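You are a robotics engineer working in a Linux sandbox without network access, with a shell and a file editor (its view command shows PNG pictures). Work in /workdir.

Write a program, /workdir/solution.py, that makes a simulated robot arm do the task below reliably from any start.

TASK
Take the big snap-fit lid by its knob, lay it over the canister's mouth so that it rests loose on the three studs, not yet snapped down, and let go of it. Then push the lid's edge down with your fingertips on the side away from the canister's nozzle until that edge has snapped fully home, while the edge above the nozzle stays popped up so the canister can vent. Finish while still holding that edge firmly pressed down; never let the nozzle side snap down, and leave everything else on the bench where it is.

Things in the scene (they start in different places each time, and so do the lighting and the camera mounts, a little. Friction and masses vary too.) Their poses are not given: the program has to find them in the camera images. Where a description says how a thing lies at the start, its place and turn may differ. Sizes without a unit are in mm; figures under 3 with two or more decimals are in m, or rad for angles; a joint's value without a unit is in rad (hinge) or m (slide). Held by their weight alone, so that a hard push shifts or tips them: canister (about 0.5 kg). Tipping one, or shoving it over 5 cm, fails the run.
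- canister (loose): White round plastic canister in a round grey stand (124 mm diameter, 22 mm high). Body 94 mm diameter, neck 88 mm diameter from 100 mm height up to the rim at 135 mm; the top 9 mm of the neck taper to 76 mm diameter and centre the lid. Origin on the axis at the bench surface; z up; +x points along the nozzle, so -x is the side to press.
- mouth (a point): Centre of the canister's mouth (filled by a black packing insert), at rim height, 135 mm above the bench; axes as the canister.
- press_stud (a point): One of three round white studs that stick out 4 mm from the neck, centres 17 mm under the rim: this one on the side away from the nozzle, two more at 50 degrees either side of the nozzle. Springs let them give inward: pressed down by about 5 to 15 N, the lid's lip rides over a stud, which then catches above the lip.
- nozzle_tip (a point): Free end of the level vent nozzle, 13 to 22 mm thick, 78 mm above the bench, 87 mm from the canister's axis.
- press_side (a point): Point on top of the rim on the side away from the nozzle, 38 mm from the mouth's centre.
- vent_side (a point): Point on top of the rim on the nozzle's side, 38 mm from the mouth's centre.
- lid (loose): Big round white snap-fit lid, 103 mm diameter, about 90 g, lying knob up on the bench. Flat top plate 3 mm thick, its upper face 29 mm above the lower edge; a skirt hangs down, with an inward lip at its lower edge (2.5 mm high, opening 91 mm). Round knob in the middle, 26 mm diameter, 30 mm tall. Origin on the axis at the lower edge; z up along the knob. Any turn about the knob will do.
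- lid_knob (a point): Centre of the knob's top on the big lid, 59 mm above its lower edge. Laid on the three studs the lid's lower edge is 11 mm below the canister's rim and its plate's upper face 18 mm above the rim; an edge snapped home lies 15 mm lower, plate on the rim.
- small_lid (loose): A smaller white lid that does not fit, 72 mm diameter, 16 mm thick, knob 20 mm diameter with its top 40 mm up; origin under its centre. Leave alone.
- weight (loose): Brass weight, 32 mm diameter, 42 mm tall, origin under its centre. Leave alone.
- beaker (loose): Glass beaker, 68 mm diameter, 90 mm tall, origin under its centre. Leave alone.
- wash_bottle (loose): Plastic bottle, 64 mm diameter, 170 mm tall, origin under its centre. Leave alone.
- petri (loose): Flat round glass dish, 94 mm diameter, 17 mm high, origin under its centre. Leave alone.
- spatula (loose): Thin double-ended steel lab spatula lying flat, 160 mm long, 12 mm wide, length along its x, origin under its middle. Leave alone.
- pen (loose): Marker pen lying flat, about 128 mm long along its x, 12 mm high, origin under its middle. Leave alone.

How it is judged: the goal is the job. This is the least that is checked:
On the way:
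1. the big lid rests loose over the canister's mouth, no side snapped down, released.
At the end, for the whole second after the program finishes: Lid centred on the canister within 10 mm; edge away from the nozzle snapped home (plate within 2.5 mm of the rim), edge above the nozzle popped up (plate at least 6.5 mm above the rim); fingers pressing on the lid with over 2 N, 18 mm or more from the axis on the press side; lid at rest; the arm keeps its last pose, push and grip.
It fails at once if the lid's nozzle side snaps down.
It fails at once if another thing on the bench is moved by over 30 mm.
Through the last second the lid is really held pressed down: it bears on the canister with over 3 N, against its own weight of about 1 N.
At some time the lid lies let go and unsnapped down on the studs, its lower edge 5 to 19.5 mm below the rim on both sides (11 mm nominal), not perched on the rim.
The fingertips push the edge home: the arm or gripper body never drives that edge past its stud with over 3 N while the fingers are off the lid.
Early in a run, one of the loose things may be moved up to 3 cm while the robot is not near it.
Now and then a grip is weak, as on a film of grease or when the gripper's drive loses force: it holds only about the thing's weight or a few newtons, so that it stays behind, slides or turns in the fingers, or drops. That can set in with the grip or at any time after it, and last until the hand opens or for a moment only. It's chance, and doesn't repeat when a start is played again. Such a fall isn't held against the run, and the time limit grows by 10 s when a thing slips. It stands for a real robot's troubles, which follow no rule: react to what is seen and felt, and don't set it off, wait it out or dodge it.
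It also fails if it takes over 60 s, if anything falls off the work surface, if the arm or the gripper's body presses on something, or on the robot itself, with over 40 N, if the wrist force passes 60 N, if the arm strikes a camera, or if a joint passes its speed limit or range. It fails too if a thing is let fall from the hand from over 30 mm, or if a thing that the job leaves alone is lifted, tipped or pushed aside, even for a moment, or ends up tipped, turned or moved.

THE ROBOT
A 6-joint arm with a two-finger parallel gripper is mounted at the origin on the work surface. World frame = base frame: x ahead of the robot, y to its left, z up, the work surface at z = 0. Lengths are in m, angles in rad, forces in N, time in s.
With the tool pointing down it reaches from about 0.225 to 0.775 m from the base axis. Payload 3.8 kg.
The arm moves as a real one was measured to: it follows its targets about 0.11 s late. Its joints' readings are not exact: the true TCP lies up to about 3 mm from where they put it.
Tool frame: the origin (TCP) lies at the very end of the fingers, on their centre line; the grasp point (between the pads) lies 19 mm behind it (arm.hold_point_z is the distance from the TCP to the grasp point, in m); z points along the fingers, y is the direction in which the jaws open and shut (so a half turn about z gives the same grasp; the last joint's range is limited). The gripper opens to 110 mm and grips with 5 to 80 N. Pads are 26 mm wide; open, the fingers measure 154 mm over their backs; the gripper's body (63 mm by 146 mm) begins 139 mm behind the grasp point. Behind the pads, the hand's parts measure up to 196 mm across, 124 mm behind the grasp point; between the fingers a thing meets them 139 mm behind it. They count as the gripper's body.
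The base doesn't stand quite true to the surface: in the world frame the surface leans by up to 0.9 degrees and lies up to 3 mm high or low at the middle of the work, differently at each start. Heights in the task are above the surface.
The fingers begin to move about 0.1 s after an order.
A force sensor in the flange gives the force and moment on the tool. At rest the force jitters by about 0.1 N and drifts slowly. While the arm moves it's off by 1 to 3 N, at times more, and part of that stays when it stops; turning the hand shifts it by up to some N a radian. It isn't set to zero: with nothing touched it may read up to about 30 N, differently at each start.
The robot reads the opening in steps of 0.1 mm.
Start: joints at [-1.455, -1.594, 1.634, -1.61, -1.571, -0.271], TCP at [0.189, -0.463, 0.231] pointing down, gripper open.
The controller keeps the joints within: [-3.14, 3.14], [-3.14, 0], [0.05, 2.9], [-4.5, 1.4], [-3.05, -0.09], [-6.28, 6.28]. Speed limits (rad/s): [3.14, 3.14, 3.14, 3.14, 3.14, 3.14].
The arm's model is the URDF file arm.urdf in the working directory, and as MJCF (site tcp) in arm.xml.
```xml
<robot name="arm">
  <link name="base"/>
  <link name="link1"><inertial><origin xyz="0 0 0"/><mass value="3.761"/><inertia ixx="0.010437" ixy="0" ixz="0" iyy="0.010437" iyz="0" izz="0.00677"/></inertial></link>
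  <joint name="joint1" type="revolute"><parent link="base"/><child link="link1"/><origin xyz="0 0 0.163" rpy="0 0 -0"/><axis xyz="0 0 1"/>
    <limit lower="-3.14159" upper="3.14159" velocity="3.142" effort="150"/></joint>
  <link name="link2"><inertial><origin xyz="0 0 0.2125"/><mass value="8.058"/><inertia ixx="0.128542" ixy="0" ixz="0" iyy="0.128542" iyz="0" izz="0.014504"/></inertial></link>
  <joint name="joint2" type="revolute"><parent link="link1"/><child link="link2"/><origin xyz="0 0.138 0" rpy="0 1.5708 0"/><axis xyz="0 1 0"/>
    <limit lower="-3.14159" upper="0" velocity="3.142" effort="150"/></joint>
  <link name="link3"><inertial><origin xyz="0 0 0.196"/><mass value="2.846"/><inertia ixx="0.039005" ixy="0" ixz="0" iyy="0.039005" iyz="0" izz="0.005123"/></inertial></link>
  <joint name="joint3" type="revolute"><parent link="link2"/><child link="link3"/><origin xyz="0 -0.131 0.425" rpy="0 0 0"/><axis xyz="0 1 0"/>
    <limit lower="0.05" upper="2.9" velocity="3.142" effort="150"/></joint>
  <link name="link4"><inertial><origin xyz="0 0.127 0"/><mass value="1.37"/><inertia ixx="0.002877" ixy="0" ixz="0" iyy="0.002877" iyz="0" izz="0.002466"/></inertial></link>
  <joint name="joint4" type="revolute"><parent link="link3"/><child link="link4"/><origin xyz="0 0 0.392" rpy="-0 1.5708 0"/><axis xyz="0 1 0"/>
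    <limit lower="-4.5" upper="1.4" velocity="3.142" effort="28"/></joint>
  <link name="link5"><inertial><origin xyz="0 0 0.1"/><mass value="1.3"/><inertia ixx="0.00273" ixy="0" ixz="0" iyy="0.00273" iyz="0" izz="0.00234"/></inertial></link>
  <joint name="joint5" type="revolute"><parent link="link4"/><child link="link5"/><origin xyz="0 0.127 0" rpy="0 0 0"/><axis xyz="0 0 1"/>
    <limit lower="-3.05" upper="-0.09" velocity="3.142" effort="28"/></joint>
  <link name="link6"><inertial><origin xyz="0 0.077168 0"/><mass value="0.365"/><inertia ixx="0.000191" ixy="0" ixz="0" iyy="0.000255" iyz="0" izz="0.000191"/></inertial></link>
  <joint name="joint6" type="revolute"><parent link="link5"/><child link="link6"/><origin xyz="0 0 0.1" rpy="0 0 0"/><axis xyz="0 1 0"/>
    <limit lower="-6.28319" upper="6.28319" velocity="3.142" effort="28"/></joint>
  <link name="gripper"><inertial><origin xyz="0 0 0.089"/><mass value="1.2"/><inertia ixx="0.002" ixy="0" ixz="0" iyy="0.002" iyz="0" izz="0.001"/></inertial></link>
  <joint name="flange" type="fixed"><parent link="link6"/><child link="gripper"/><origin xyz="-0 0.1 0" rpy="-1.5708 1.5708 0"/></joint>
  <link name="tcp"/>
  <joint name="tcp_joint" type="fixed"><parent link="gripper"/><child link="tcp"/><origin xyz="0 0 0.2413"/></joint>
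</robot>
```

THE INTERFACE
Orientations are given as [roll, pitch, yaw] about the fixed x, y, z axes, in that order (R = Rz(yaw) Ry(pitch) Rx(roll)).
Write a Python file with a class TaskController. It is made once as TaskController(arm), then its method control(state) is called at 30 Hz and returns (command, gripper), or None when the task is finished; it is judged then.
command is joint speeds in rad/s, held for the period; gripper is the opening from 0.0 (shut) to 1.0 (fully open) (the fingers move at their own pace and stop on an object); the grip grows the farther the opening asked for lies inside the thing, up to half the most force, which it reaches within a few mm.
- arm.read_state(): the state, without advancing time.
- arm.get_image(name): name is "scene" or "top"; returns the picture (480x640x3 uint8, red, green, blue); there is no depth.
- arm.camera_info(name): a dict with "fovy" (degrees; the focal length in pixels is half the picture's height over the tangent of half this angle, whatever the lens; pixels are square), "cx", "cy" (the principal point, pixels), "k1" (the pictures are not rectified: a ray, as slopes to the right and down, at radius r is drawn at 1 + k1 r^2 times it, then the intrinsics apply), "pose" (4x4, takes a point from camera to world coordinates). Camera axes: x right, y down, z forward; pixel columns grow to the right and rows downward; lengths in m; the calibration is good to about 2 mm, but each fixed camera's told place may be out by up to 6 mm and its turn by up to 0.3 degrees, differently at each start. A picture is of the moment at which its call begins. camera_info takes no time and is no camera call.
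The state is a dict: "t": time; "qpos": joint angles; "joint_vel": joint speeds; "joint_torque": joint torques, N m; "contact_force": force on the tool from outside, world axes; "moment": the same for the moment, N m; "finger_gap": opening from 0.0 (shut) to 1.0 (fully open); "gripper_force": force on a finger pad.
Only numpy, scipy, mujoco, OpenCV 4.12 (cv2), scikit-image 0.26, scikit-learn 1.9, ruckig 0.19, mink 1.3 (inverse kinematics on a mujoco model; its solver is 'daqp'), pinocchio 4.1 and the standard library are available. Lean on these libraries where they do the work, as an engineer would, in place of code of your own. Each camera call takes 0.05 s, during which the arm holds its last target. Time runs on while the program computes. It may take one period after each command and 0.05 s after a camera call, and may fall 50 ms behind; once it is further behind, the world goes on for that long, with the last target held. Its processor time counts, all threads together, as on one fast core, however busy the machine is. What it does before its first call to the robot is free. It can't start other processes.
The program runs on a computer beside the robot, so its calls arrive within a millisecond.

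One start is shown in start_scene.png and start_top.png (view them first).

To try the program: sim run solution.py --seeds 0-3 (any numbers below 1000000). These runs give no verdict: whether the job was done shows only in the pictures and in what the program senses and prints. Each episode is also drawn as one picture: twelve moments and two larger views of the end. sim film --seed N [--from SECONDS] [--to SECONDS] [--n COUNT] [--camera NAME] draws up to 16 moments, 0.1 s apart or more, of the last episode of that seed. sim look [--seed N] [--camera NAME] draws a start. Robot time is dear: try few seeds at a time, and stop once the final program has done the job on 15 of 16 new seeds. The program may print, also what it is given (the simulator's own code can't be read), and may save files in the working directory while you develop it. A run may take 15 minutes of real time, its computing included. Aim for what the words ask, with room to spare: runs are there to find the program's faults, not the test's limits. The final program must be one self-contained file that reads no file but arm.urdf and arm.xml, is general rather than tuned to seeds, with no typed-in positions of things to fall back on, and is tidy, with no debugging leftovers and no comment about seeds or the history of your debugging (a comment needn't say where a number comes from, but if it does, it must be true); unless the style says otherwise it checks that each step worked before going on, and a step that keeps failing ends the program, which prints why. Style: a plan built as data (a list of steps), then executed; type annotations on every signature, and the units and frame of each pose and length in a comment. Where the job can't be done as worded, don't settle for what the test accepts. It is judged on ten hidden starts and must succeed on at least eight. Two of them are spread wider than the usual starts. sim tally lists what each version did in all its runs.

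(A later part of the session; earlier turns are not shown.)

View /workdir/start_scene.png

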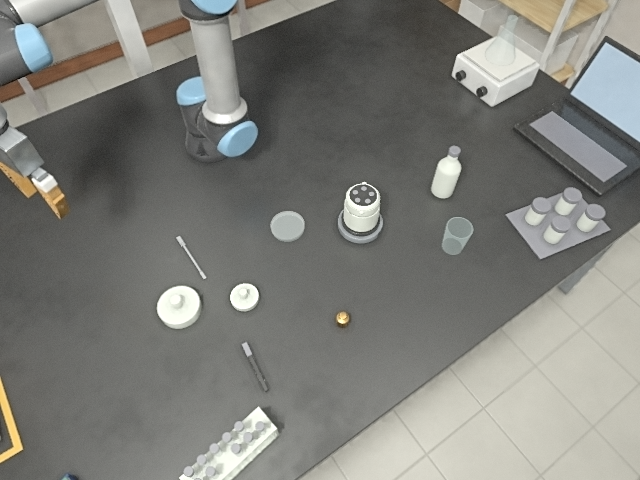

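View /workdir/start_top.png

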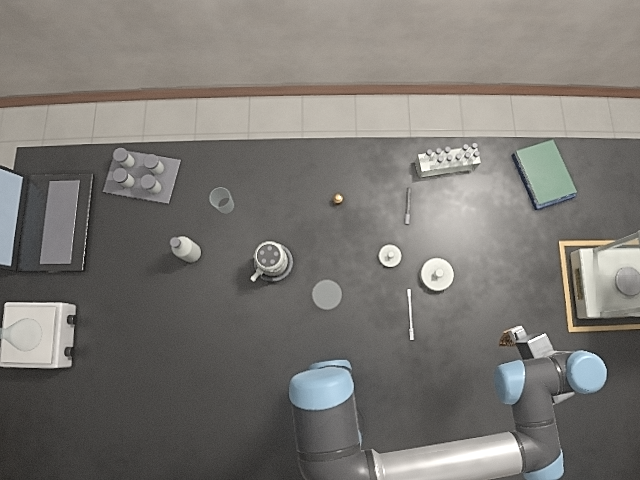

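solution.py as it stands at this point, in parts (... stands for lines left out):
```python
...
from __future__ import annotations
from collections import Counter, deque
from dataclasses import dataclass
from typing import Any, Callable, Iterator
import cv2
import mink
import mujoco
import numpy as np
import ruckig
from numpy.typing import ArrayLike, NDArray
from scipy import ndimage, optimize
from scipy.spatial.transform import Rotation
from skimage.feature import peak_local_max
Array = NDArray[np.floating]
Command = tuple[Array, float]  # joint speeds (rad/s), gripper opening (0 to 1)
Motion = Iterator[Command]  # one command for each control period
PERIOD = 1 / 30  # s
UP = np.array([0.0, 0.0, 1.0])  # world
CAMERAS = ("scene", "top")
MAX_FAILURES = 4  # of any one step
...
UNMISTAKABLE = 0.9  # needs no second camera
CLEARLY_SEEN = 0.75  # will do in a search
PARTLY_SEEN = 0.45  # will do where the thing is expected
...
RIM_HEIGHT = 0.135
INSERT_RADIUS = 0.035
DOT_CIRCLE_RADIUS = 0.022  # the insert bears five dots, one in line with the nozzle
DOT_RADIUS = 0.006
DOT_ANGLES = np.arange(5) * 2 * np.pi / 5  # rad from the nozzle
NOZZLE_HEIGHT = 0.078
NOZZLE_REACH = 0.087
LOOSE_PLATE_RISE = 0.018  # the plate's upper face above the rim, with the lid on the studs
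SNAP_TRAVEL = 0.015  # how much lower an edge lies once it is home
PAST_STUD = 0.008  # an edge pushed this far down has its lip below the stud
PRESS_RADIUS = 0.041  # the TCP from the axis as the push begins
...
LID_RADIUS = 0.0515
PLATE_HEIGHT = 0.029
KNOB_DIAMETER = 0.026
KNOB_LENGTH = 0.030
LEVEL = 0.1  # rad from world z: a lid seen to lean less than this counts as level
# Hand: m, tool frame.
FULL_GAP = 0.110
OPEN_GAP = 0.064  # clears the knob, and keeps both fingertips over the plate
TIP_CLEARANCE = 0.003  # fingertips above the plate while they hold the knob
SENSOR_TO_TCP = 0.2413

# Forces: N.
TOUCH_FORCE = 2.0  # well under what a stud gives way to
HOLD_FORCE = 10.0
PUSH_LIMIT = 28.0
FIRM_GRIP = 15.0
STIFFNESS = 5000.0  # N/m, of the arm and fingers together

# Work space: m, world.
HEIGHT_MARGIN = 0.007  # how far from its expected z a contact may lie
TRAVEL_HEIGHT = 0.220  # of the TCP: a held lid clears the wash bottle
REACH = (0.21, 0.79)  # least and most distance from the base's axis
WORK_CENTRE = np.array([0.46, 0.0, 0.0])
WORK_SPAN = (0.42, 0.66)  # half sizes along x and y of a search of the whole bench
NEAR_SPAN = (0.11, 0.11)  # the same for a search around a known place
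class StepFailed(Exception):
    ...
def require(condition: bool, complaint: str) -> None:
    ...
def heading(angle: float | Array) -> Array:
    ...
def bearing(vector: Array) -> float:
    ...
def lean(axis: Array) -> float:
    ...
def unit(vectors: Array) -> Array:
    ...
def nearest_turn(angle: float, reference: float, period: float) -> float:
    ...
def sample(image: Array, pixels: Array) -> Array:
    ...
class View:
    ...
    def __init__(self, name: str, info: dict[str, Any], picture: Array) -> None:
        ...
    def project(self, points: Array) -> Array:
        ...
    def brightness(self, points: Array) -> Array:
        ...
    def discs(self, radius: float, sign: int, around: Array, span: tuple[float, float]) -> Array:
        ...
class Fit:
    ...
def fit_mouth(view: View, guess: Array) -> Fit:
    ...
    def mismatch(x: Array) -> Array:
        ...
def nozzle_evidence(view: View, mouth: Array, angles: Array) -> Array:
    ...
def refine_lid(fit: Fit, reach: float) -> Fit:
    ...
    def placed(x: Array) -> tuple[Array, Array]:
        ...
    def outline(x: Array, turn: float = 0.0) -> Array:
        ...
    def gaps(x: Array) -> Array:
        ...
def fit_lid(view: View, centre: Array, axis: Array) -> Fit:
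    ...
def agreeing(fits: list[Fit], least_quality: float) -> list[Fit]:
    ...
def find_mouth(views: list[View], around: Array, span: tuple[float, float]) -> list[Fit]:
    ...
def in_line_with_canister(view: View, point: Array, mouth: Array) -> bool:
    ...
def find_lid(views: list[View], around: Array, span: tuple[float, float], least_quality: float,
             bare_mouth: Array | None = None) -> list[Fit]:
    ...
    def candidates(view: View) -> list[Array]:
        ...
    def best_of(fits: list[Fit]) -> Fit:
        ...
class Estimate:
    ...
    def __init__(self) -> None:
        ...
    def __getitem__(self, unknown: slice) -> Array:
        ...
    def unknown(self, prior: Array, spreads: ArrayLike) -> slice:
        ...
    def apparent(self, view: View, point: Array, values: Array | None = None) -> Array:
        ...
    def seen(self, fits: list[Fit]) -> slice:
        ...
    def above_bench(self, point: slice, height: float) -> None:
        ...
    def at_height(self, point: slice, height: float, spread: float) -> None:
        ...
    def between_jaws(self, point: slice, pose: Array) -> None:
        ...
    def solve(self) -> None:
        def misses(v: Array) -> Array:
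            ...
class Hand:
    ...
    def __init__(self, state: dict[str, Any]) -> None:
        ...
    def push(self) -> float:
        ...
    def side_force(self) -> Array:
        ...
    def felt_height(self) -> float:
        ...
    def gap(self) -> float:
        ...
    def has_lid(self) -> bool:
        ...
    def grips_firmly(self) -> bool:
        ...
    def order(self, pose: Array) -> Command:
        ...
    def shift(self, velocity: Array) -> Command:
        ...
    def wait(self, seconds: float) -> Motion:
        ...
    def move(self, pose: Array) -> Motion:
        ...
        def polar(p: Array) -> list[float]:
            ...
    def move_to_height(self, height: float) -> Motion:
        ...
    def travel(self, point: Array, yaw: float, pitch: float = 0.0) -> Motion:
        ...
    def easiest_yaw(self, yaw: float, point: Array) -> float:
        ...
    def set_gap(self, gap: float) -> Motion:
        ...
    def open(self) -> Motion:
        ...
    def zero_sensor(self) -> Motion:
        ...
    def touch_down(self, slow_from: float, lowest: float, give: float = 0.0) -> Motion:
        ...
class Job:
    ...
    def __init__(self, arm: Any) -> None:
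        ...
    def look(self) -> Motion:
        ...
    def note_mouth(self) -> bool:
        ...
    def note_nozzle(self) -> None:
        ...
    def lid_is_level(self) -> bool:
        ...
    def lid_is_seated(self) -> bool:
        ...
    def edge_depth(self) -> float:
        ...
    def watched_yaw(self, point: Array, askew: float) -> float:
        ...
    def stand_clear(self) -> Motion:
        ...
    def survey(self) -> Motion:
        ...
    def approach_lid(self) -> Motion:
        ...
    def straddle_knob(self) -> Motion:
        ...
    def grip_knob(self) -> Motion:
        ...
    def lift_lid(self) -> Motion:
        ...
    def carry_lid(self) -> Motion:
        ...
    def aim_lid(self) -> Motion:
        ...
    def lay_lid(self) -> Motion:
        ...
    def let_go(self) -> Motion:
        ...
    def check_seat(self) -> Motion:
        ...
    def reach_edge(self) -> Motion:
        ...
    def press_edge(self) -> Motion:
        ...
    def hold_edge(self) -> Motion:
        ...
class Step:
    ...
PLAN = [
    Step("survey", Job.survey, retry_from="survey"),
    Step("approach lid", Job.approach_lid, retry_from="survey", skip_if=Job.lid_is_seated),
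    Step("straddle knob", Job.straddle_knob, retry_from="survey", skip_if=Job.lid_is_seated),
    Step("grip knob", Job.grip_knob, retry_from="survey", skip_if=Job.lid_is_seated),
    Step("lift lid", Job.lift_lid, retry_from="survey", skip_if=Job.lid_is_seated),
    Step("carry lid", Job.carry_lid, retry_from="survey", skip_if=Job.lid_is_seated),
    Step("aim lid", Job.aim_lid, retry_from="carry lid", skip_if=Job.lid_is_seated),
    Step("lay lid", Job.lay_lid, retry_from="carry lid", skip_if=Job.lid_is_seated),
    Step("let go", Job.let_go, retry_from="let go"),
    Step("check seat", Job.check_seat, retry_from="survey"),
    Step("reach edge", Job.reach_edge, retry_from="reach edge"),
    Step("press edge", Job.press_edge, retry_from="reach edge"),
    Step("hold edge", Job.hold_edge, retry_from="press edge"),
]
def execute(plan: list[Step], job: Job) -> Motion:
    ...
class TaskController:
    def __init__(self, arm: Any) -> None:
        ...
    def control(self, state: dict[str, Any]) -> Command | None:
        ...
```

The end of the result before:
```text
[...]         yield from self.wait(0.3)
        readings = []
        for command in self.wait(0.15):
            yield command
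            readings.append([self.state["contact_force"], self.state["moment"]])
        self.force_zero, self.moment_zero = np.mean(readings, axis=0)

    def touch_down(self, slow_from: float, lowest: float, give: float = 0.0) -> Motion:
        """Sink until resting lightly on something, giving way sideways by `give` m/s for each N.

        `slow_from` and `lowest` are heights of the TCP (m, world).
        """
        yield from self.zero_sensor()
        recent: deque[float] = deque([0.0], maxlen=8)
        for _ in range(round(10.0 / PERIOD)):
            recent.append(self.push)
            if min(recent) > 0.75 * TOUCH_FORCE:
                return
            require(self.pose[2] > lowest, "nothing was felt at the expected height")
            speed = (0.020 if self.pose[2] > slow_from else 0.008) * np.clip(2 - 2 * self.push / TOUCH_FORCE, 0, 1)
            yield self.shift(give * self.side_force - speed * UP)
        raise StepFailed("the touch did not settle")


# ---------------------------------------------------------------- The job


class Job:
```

```bash
cd /workdir; sed -i 's/# well under what a stud gives way to/# less than a stud gives way to/' solution.py; cat > fz.py <<'E'
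from solution import *
rng=np.random.default_rng(1); worst=0; vmax=0; Q=[]
for i in range(120):
    h=Hand(dict(qpos=[-1.455,-1.594,1.634,-1.61,-1.571,-0.271],contact_force=np.zeros(3),moment=np.zeros(3),finger_gap=1.)); home=h.pose
    for k in range(4):
        p=rng.uniform(.26,.78)*heading(rng.uniform(-1.1,1.1))+rng.uniform(.02,.22)*UP
        g=h.travel(p,h.easiest_yaw(rng.uniform(-7,7),p)) if k<3 else h.travel(home[:3],home[3])
        for c in g:
            vmax=max(vmax,abs(c[0]).max()); Q.append(h.joints.q)
            worst=max(worst,np.linalg.norm(h.joints.get_transform_frame_to_world('tcp','site').translation()-h.pose[:3]))
print('ik err mm',worst*1000,'vmax',vmax,np.min(Q,0).round(2),np.max(Q,0).round(2))
h.order=lambda p:None; bad=0
for i in range(40000):
    h.pose=np.r_[rng.uniform(.3,.7)*heading(rng.uniform(-1,1))+.2*UP,rng.uniform(-3,3),0]
    try: next(h.move(h.pose+rng.normal(size=5)*10**rng.uniform(-8,-1,5)*rng.integers(0,2,5)),None)
    except StepFailed: pass
    except Exception as e: bad+=1
print('ruckig errors',bad)
E
python3 fz.py; sim run solution.py --seeds 100-107
```

```text
ik err mm 0.04009617668579962 vmax 2.295402921617884 [-1.59 -2.25  0.66 -2.18 -1.57 -3.48] [ 0.87 -0.85  2.54 -1.37 -1.57  3.4 ]
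ruckig errors 0
seed 100: ran (27.49 s, 0.53 s of it while the program computed)
  peaks (forces smoothed over 0.04 s; joint_speed as a share of its limit): {'wrist_N': 12.46, 'joint_speed': 0.36}
  printed:
    The lid lies loose: its plate is 16.4 mm above the rim, 1.2 mm off centre and 0 degrees from level.
    Done: the edge is 16 mm down and held with 12 N.
seed 101: ran (26.4 s, 0.4 s of it while the program computed)
  peaks (forces smoothed over 0.04 s; joint_speed as a share of its limit): {'wrist_N': 14.6, 'joint_speed': 0.36}
  printed:
    The lid lies loose: its plate is 18.2 mm above the rim, 0.7 mm off centre and 1 degrees from level.
    Done: the edge is 16 mm down and held with 14 N.
seed 102: ran (27.91 s, 0.61 s of it while the program computed)
  peaks (forces smoothed over 0.04 s; joint_speed as a share of its limit): {'wrist_N': 13.24, 'joint_speed': 0.36}
  printed:
    The lid lies loose: its plate is 17.6 mm above the rim, 0.6 mm off centre and 2 degrees from level.
    Done: the edge is 16 mm down and held with 13 N.
seed 103: ran (27.36 s, 0.56 s of it while the program computed)
  peaks (forces smoothed over 0.04 s; joint_speed as a share of its limit): {'wrist_N': 13.04, 'joint_speed': 0.61}
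  printed:
    The lid lies loose: its plate is 18.6 mm above the rim, 0.2 mm off centre and 2 degrees from level.
    Done: the edge is 17 mm down and held with 13 N.
seed 104: ran (26.35 s, 0.42 s of it while the program computed)
  peaks (forces smoothed over 0.04 s; joint_speed as a share of its limit): {'wrist_N': 13.04, 'joint_speed': 0.36}
  printed:
    The lid lies loose: its plate is 17.8 mm above the rim, 0.8 mm off centre and 0 degrees from level.
    Done: the edge is 12 mm down and held with 13 N.
seed 105: ran (26.44 s, 0.38 s of it while the program computed)
  peaks (forces smoothed over 0.04 s; joint_speed as a share of its limit): {'wrist_N': 13.31, 'joint_speed': 0.35}
  printed:
    The lid lies loose: its plate is 17.6 mm above the rim, 0.5 mm off centre and 2 degrees from level.
    Done: the edge is 17 mm down and held with 13 N.
seed 106: ran (26.64 s, 0.54 s of it while the program computed)
  peaks (forces smoothed over 0.04 s; joint_speed as a share of its limit): {'wrist_N': 14.12, 'joint_speed': 0.37}
  printed:
    The lid lies loose: its plate is 18.0 mm above the rim, 0.8 mm off centre and 1 degrees from level.
    Done: the edge is 16 mm down and held with 14 N.
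seed 107: ran (26.62 s, 0.48 s of it while the program computed)
  peaks (forces smoothed over 0.04 s; joint_speed as a share of its limit): {'wrist_N': 14.36, 'joint_speed': 0.36}
  printed:
    The lid lies loose: its plate is 18.3 mm above the rim, 0.5 mm off centre and 0 degrees from level.
    Done: the edge is 15 mm down and held with 14 N.
seed 100 drawn, picture: /workdir/pics/film_47_100.png
seed 101 drawn, picture: /workdir/pics/film_47_101.png
seed 102 drawn, picture: /workdir/pics/film_47_102.png
seed 103 drawn, picture: /workdir/pics/film_47_103.png
seed 104 drawn, picture: /workdir/pics/film_47_104.png
seed 105 drawn, picture: /workdir/pics/film_47_105.png
seed 106 drawn, picture: /workdir/pics/film_47_106.png
seed 107 drawn, picture: /workdir/pics/film_47_107.png
8 run
```

```bash
cd /workdir; sim run solution.py --seeds 108-115; cat > crop.py <<'E'
import cv2,glob,numpy as np
t=[]
for s in range(100,116):
    im=cv2.imread(glob.glob('pics/film_*_%d.png'%s)[-1])[675:,600:]
    o=(im[...,2].astype(int)-im[...,0]>50); o[:90]=0;o[260:]=0;o[:,:260]=0;o[:,450:]=0
    n,L,S,C=cv2.connectedComponentsWithStats(cv2.dilate(o.astype(np.uint8),np.ones((5,5)))); x,y=C[1+S[1:,4].argmax()].astype(int)
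    c=cv2.resize(im[y-35:y+60,x-50:x+45],None,fx=4,fy=4,interpolation=cv2.INTER_CUBIC); cv2.putText(c,str(s),(5,25),0,.8,(0,255,255),2); t.append(c)
cv2.imwrite('v.png',np.vstack([np.hstack(t[i:i+4]) for i in range(0,16,4)]))
t=[]
for s in range(100,116):
    im=cv2.imread(glob.glob('pics/film_*_%d.png'%s)[-1],0); a,b=im[:225,:300],im[450:675,900:]
    t.append(cv2.resize(np.dstack([b,b,a]),None,fx=1.4,fy=1.4))
cv2.imwrite('w.png',np.vstack([np.hstack(t[i:i+4]) for i in range(0,16,4)]))
E
python3 crop.py
```

View /workdir/v.png

View /workdir/w.png

```text
seed 108: ran (26.59 s, 0.39 s of it while the program computed)
  peaks (forces smoothed over 0.04 s; joint_speed as a share of its limit): {'wrist_N': 13.88, 'joint_speed': 0.35}
  printed:
    The lid lies loose: its plate is 18.0 mm above the rim, 0.3 mm off centre and 1 degrees from level.
    Done: the edge is 13 mm down and held with 13 N.
seed 109: ran (27.0 s, 0.3 s of it while the program computed)
  peaks (forces smoothed over 0.04 s; joint_speed as a share of its limit): {'wrist_N': 12.04, 'joint_speed': 0.36}
  printed:
    The lid lies loose: its plate is 18.3 mm above the rim, 0.7 mm off centre and 1 degrees from level.
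    Done: the edge is 17 mm down and held with 12 N.
seed 110: ran (26.44 s, 0.78 s of it while the program computed)
  peaks (forces smoothed over 0.04 s; joint_speed as a share of its limit): {'wrist_N': 14.04, 'joint_speed': 0.36}
  printed:
    The lid lies loose: its plate is 17.5 mm above the rim, 0.4 mm off centre and 1 degrees from level.
    Done: the edge is 13 mm down and held with 14 N.
seed 111: ran (26.35 s, 0.42 s of it while the program computed)
  peaks (forces smoothed over 0.04 s; joint_speed as a share of its limit): {'wrist_N': 13.73, 'joint_speed': 0.37}
  printed:
    The lid lies loose: its plate is 18.3 mm above the rim, 0.7 mm off centre and 1 degrees from level.
    Done: the edge is 15 mm down and held with 14 N.
seed 112: ran (27.47 s, 0.44 s of it while the program computed)
  peaks (forces smoothed over 0.04 s; joint_speed as a share of its limit): {'wrist_N': 13.22, 'joint_speed': 0.36}
  printed:
    The lid lies loose: its plate is 18.1 mm above the rim, 0.1 mm off centre and 0 degrees from level.
    Done: the edge is 15 mm down and held with 13 N.
seed 113: ran (26.61 s, 0.84 s of it while the program computed)
  peaks (forces smoothed over 0.04 s; joint_speed as a share of its limit): {'wrist_N': 15.04, 'joint_speed': 0.35}
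  printed:
    The lid lies loose: its plate is 17.9 mm above the rim, 0.5 mm off centre and 1 degrees from level.
    Done: the edge is 15 mm down and held with 15 N.
seed 114: ran (26.73 s, 0.47 s of it while the program computed)
  peaks (forces smoothed over 0.04 s; joint_speed as a share of its limit): {'wrist_N': 13.9, 'joint_speed': 0.56}
  printed:
    The lid lies loose: its plate is 18.6 mm above the rim, 0.4 mm off centre and 0 degrees from level.
    Done: the edge is 15 mm down and held with 14 N.
seed 115: ran (26.08 s, 0.35 s of it while the program computed)
  peaks (forces smoothed over 0.04 s; joint_speed as a share of its limit): {'wrist_N': 14.37, 'joint_speed': 0.35}
  printed:
    The lid lies loose: its plate is 17.7 mm above the rim, 0.4 mm off centre and 1 degrees from level.
    Done: the edge is 14 mm down and held with 14 N.
seed 108 drawn, picture: /workdir/pics/film_55_108.png
seed 109 drawn, picture: /workdir/pics/film_55_109.png
seed 110 drawn, picture: /workdir/pics/film_55_110.png
seed 111 drawn, picture: /workdir/pics/film_55_111.png
seed 112 drawn, picture: /workdir/pics/film_55_112.png
seed 113 drawn, picture: /workdir/pics/film_55_113.png
seed 114 drawn, picture: /workdir/pics/film_55_114.png
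seed 115 drawn, picture: /workdir/pics/film_55_115.png
8 run
```

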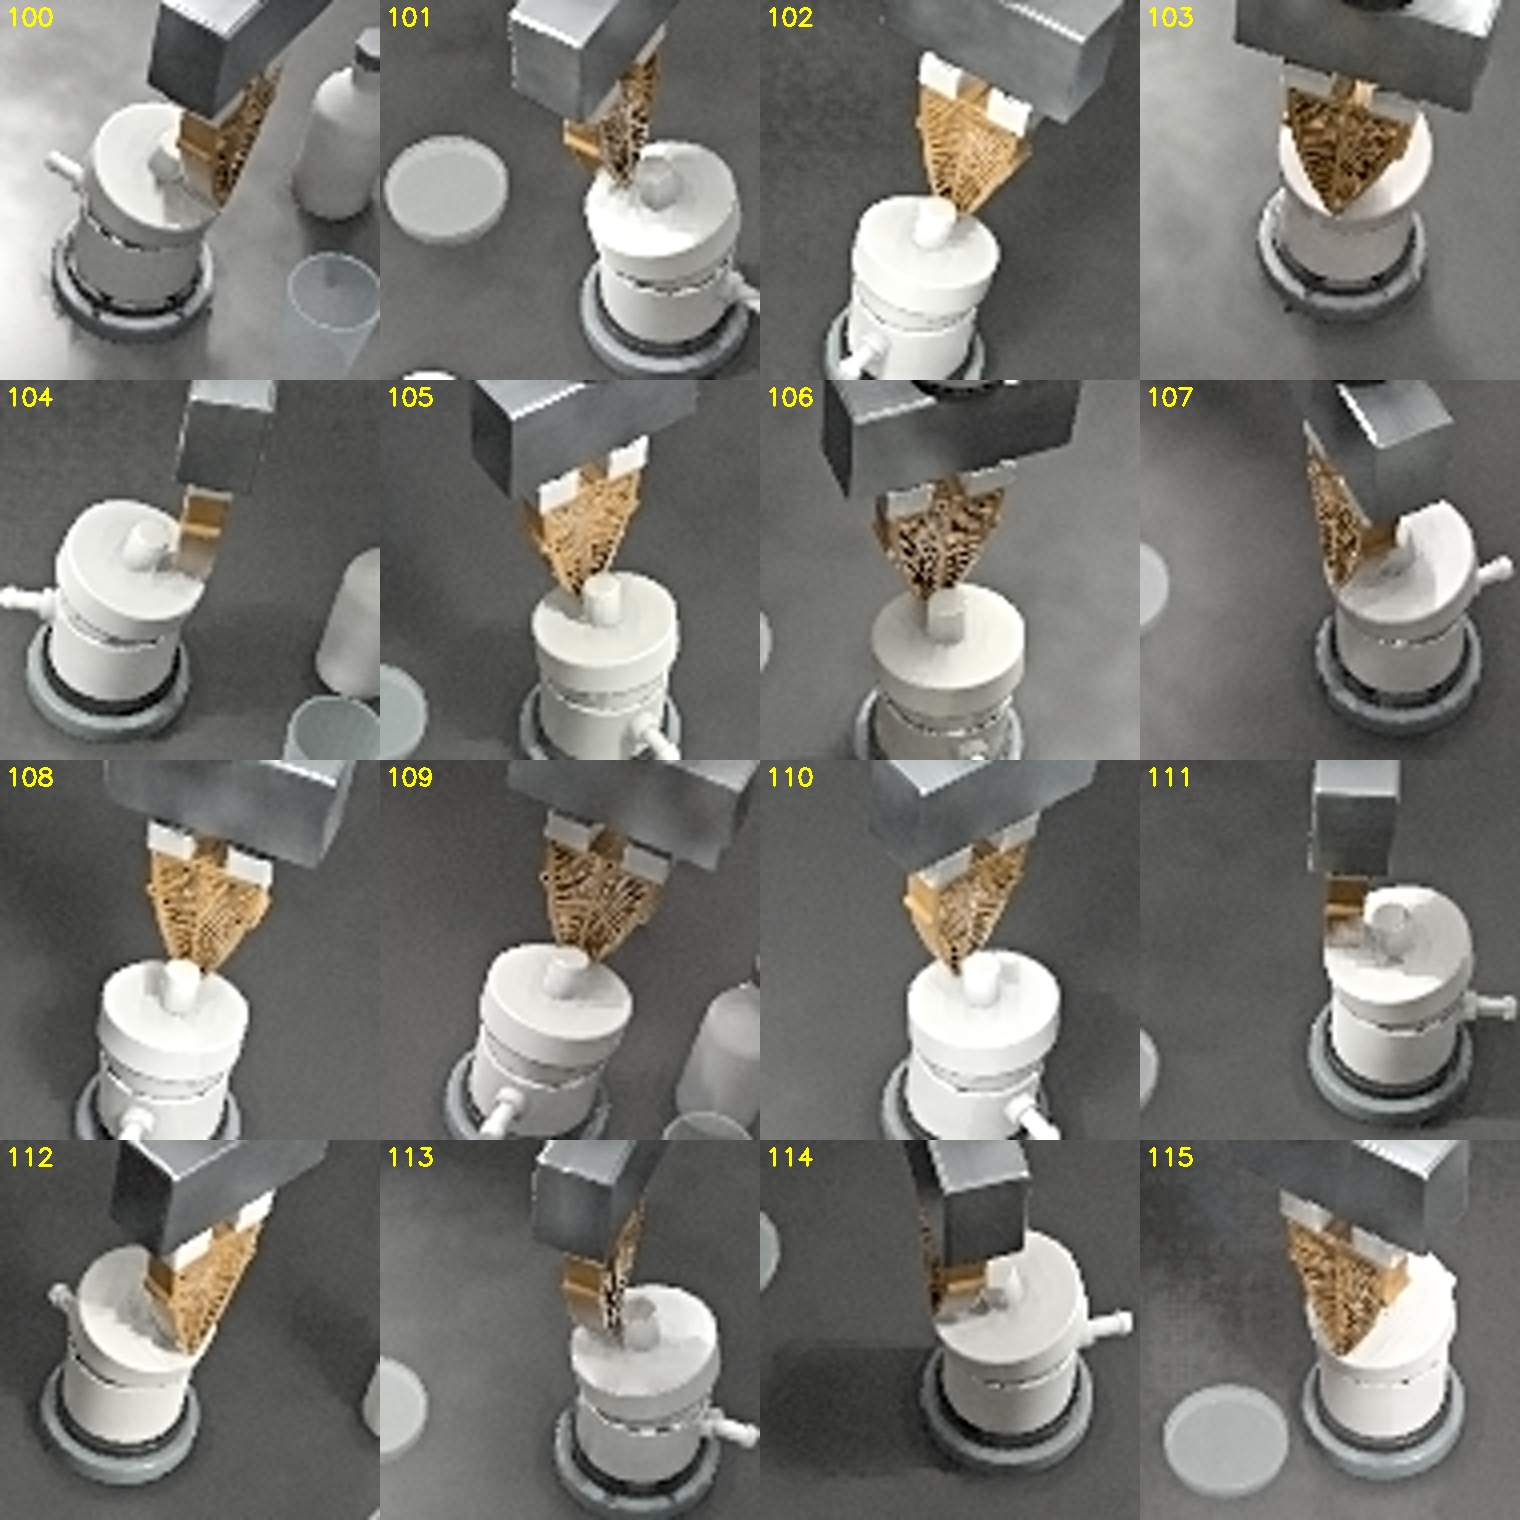

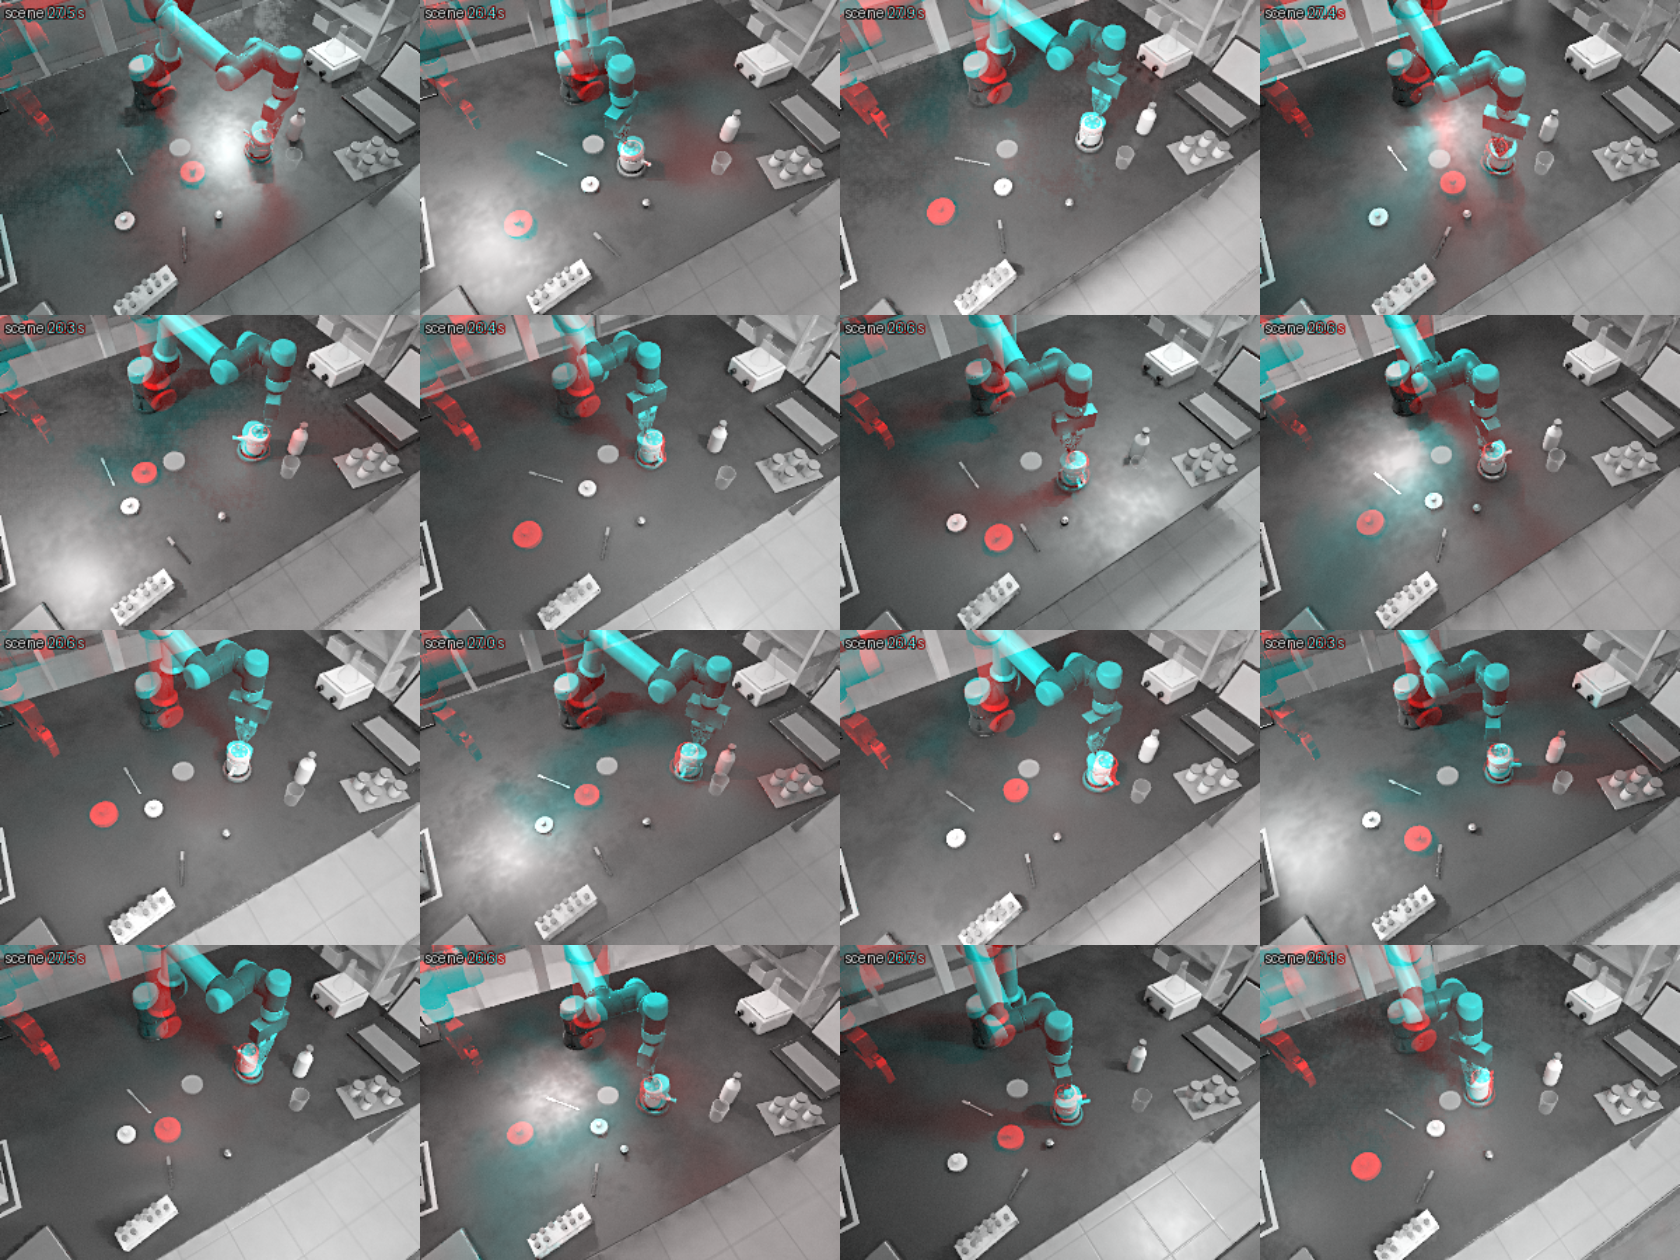

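```bash
cd /workdir; P=$(sim film --seed 103 --from 18 --to 27 --n 2 --camera top | grep -o '/workdir.*png'); python3 - "$P" <<'E'
import cv2,glob,sys,numpy as np
t=[]
for s in range(100,116):
    im=cv2.imread(glob.glob('pics/film_*_%d.png'%s)[-1],0); a,b=im[:225,900:],im[450:675,900:]
    t.append(cv2.resize(np.dstack([b,b,a])[65:135,135:205],(200,200),interpolation=cv2.INTER_CUBIC))
g=np.vstack([np.hstack(t[:8]),np.hstack(t[8:])]); p=cv2.imread(sys.argv[1])
cv2.imwrite('w.png',np.vstack([g,cv2.resize(p,(1600,p.shape[0]*1600//p.shape[1]),interpolation=cv2.INTER_CUBIC)]))
E
mkdir -p dev && for f in *.py; do [ $f = solution.py ] || mv $f dev/; done; mv data v.png dev/; sim tally; ls
```

View /workdir/w.png

```text
version 1, probe.py: 4 runs, on seeds 0-3; peak wrist force 0 N, highest fall 0 mm, largest shift of a thing to be left alone 0 mm
version 2, probe.py: 12 runs, on seeds 4-15; peak wrist force 0 N, highest fall 0 mm, largest shift of a thing to be left alone 0 mm
version 3, dev.py: 1 runs, on seeds 2; peak wrist force 24 N, highest fall 0 mm, largest shift of a thing to be left alone 0 mm
version 4, dev.py: 2 runs, on seeds 0-1; peak wrist force 13 N, highest fall 1 mm, largest shift of a thing to be left alone 0 mm
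version 5, dev.py: 6 runs, on seeds 3-8; peak wrist force 15 N, highest fall 0 mm, largest shift of a thing to be left alone 0 mm
version 6, devf.py: 4 runs, on seeds 3-6; peak wrist force 15 N, highest fall 1 mm, largest shift of a thing to be left alone 0 mm
version 7, devf.py: 4 runs, on seeds 3-6; peak wrist force 15 N, highest fall 149 mm, largest shift of a thing to be left alone 0 mm
version 8, devf.py: 4 runs, on seeds 3-5,9; peak wrist force 15 N, highest fall 135 mm, largest shift of a thing to be left alone 0 mm
version 9, dev.py: 2 runs, on seeds 10-11; peak wrist force 13 N, highest fall 0 mm, largest shift of a thing to be left alone 0 mm
version 10, solution.py as it stands: 16 runs, on seeds 100-115; peak wrist force 15 N, highest fall 0 mm, largest shift of a thing to be left alone 0 mm
arm.urdf
arm.xml
dev
pics
solution.py
start_scene.png
start_top.png
w.png
```

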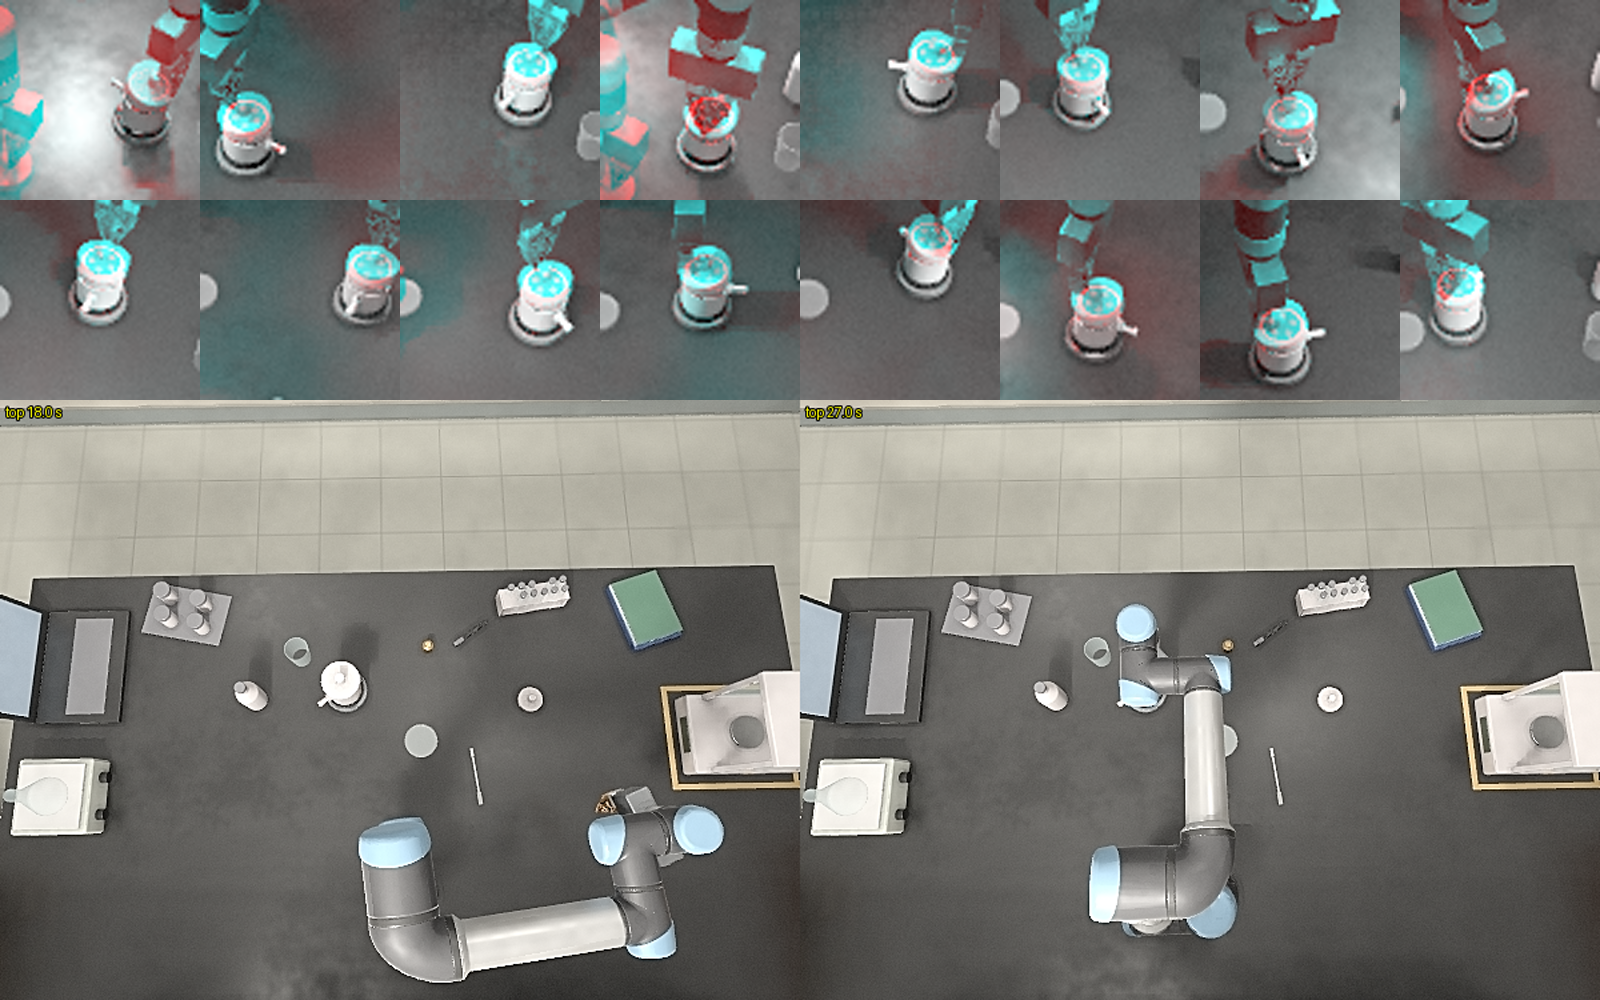

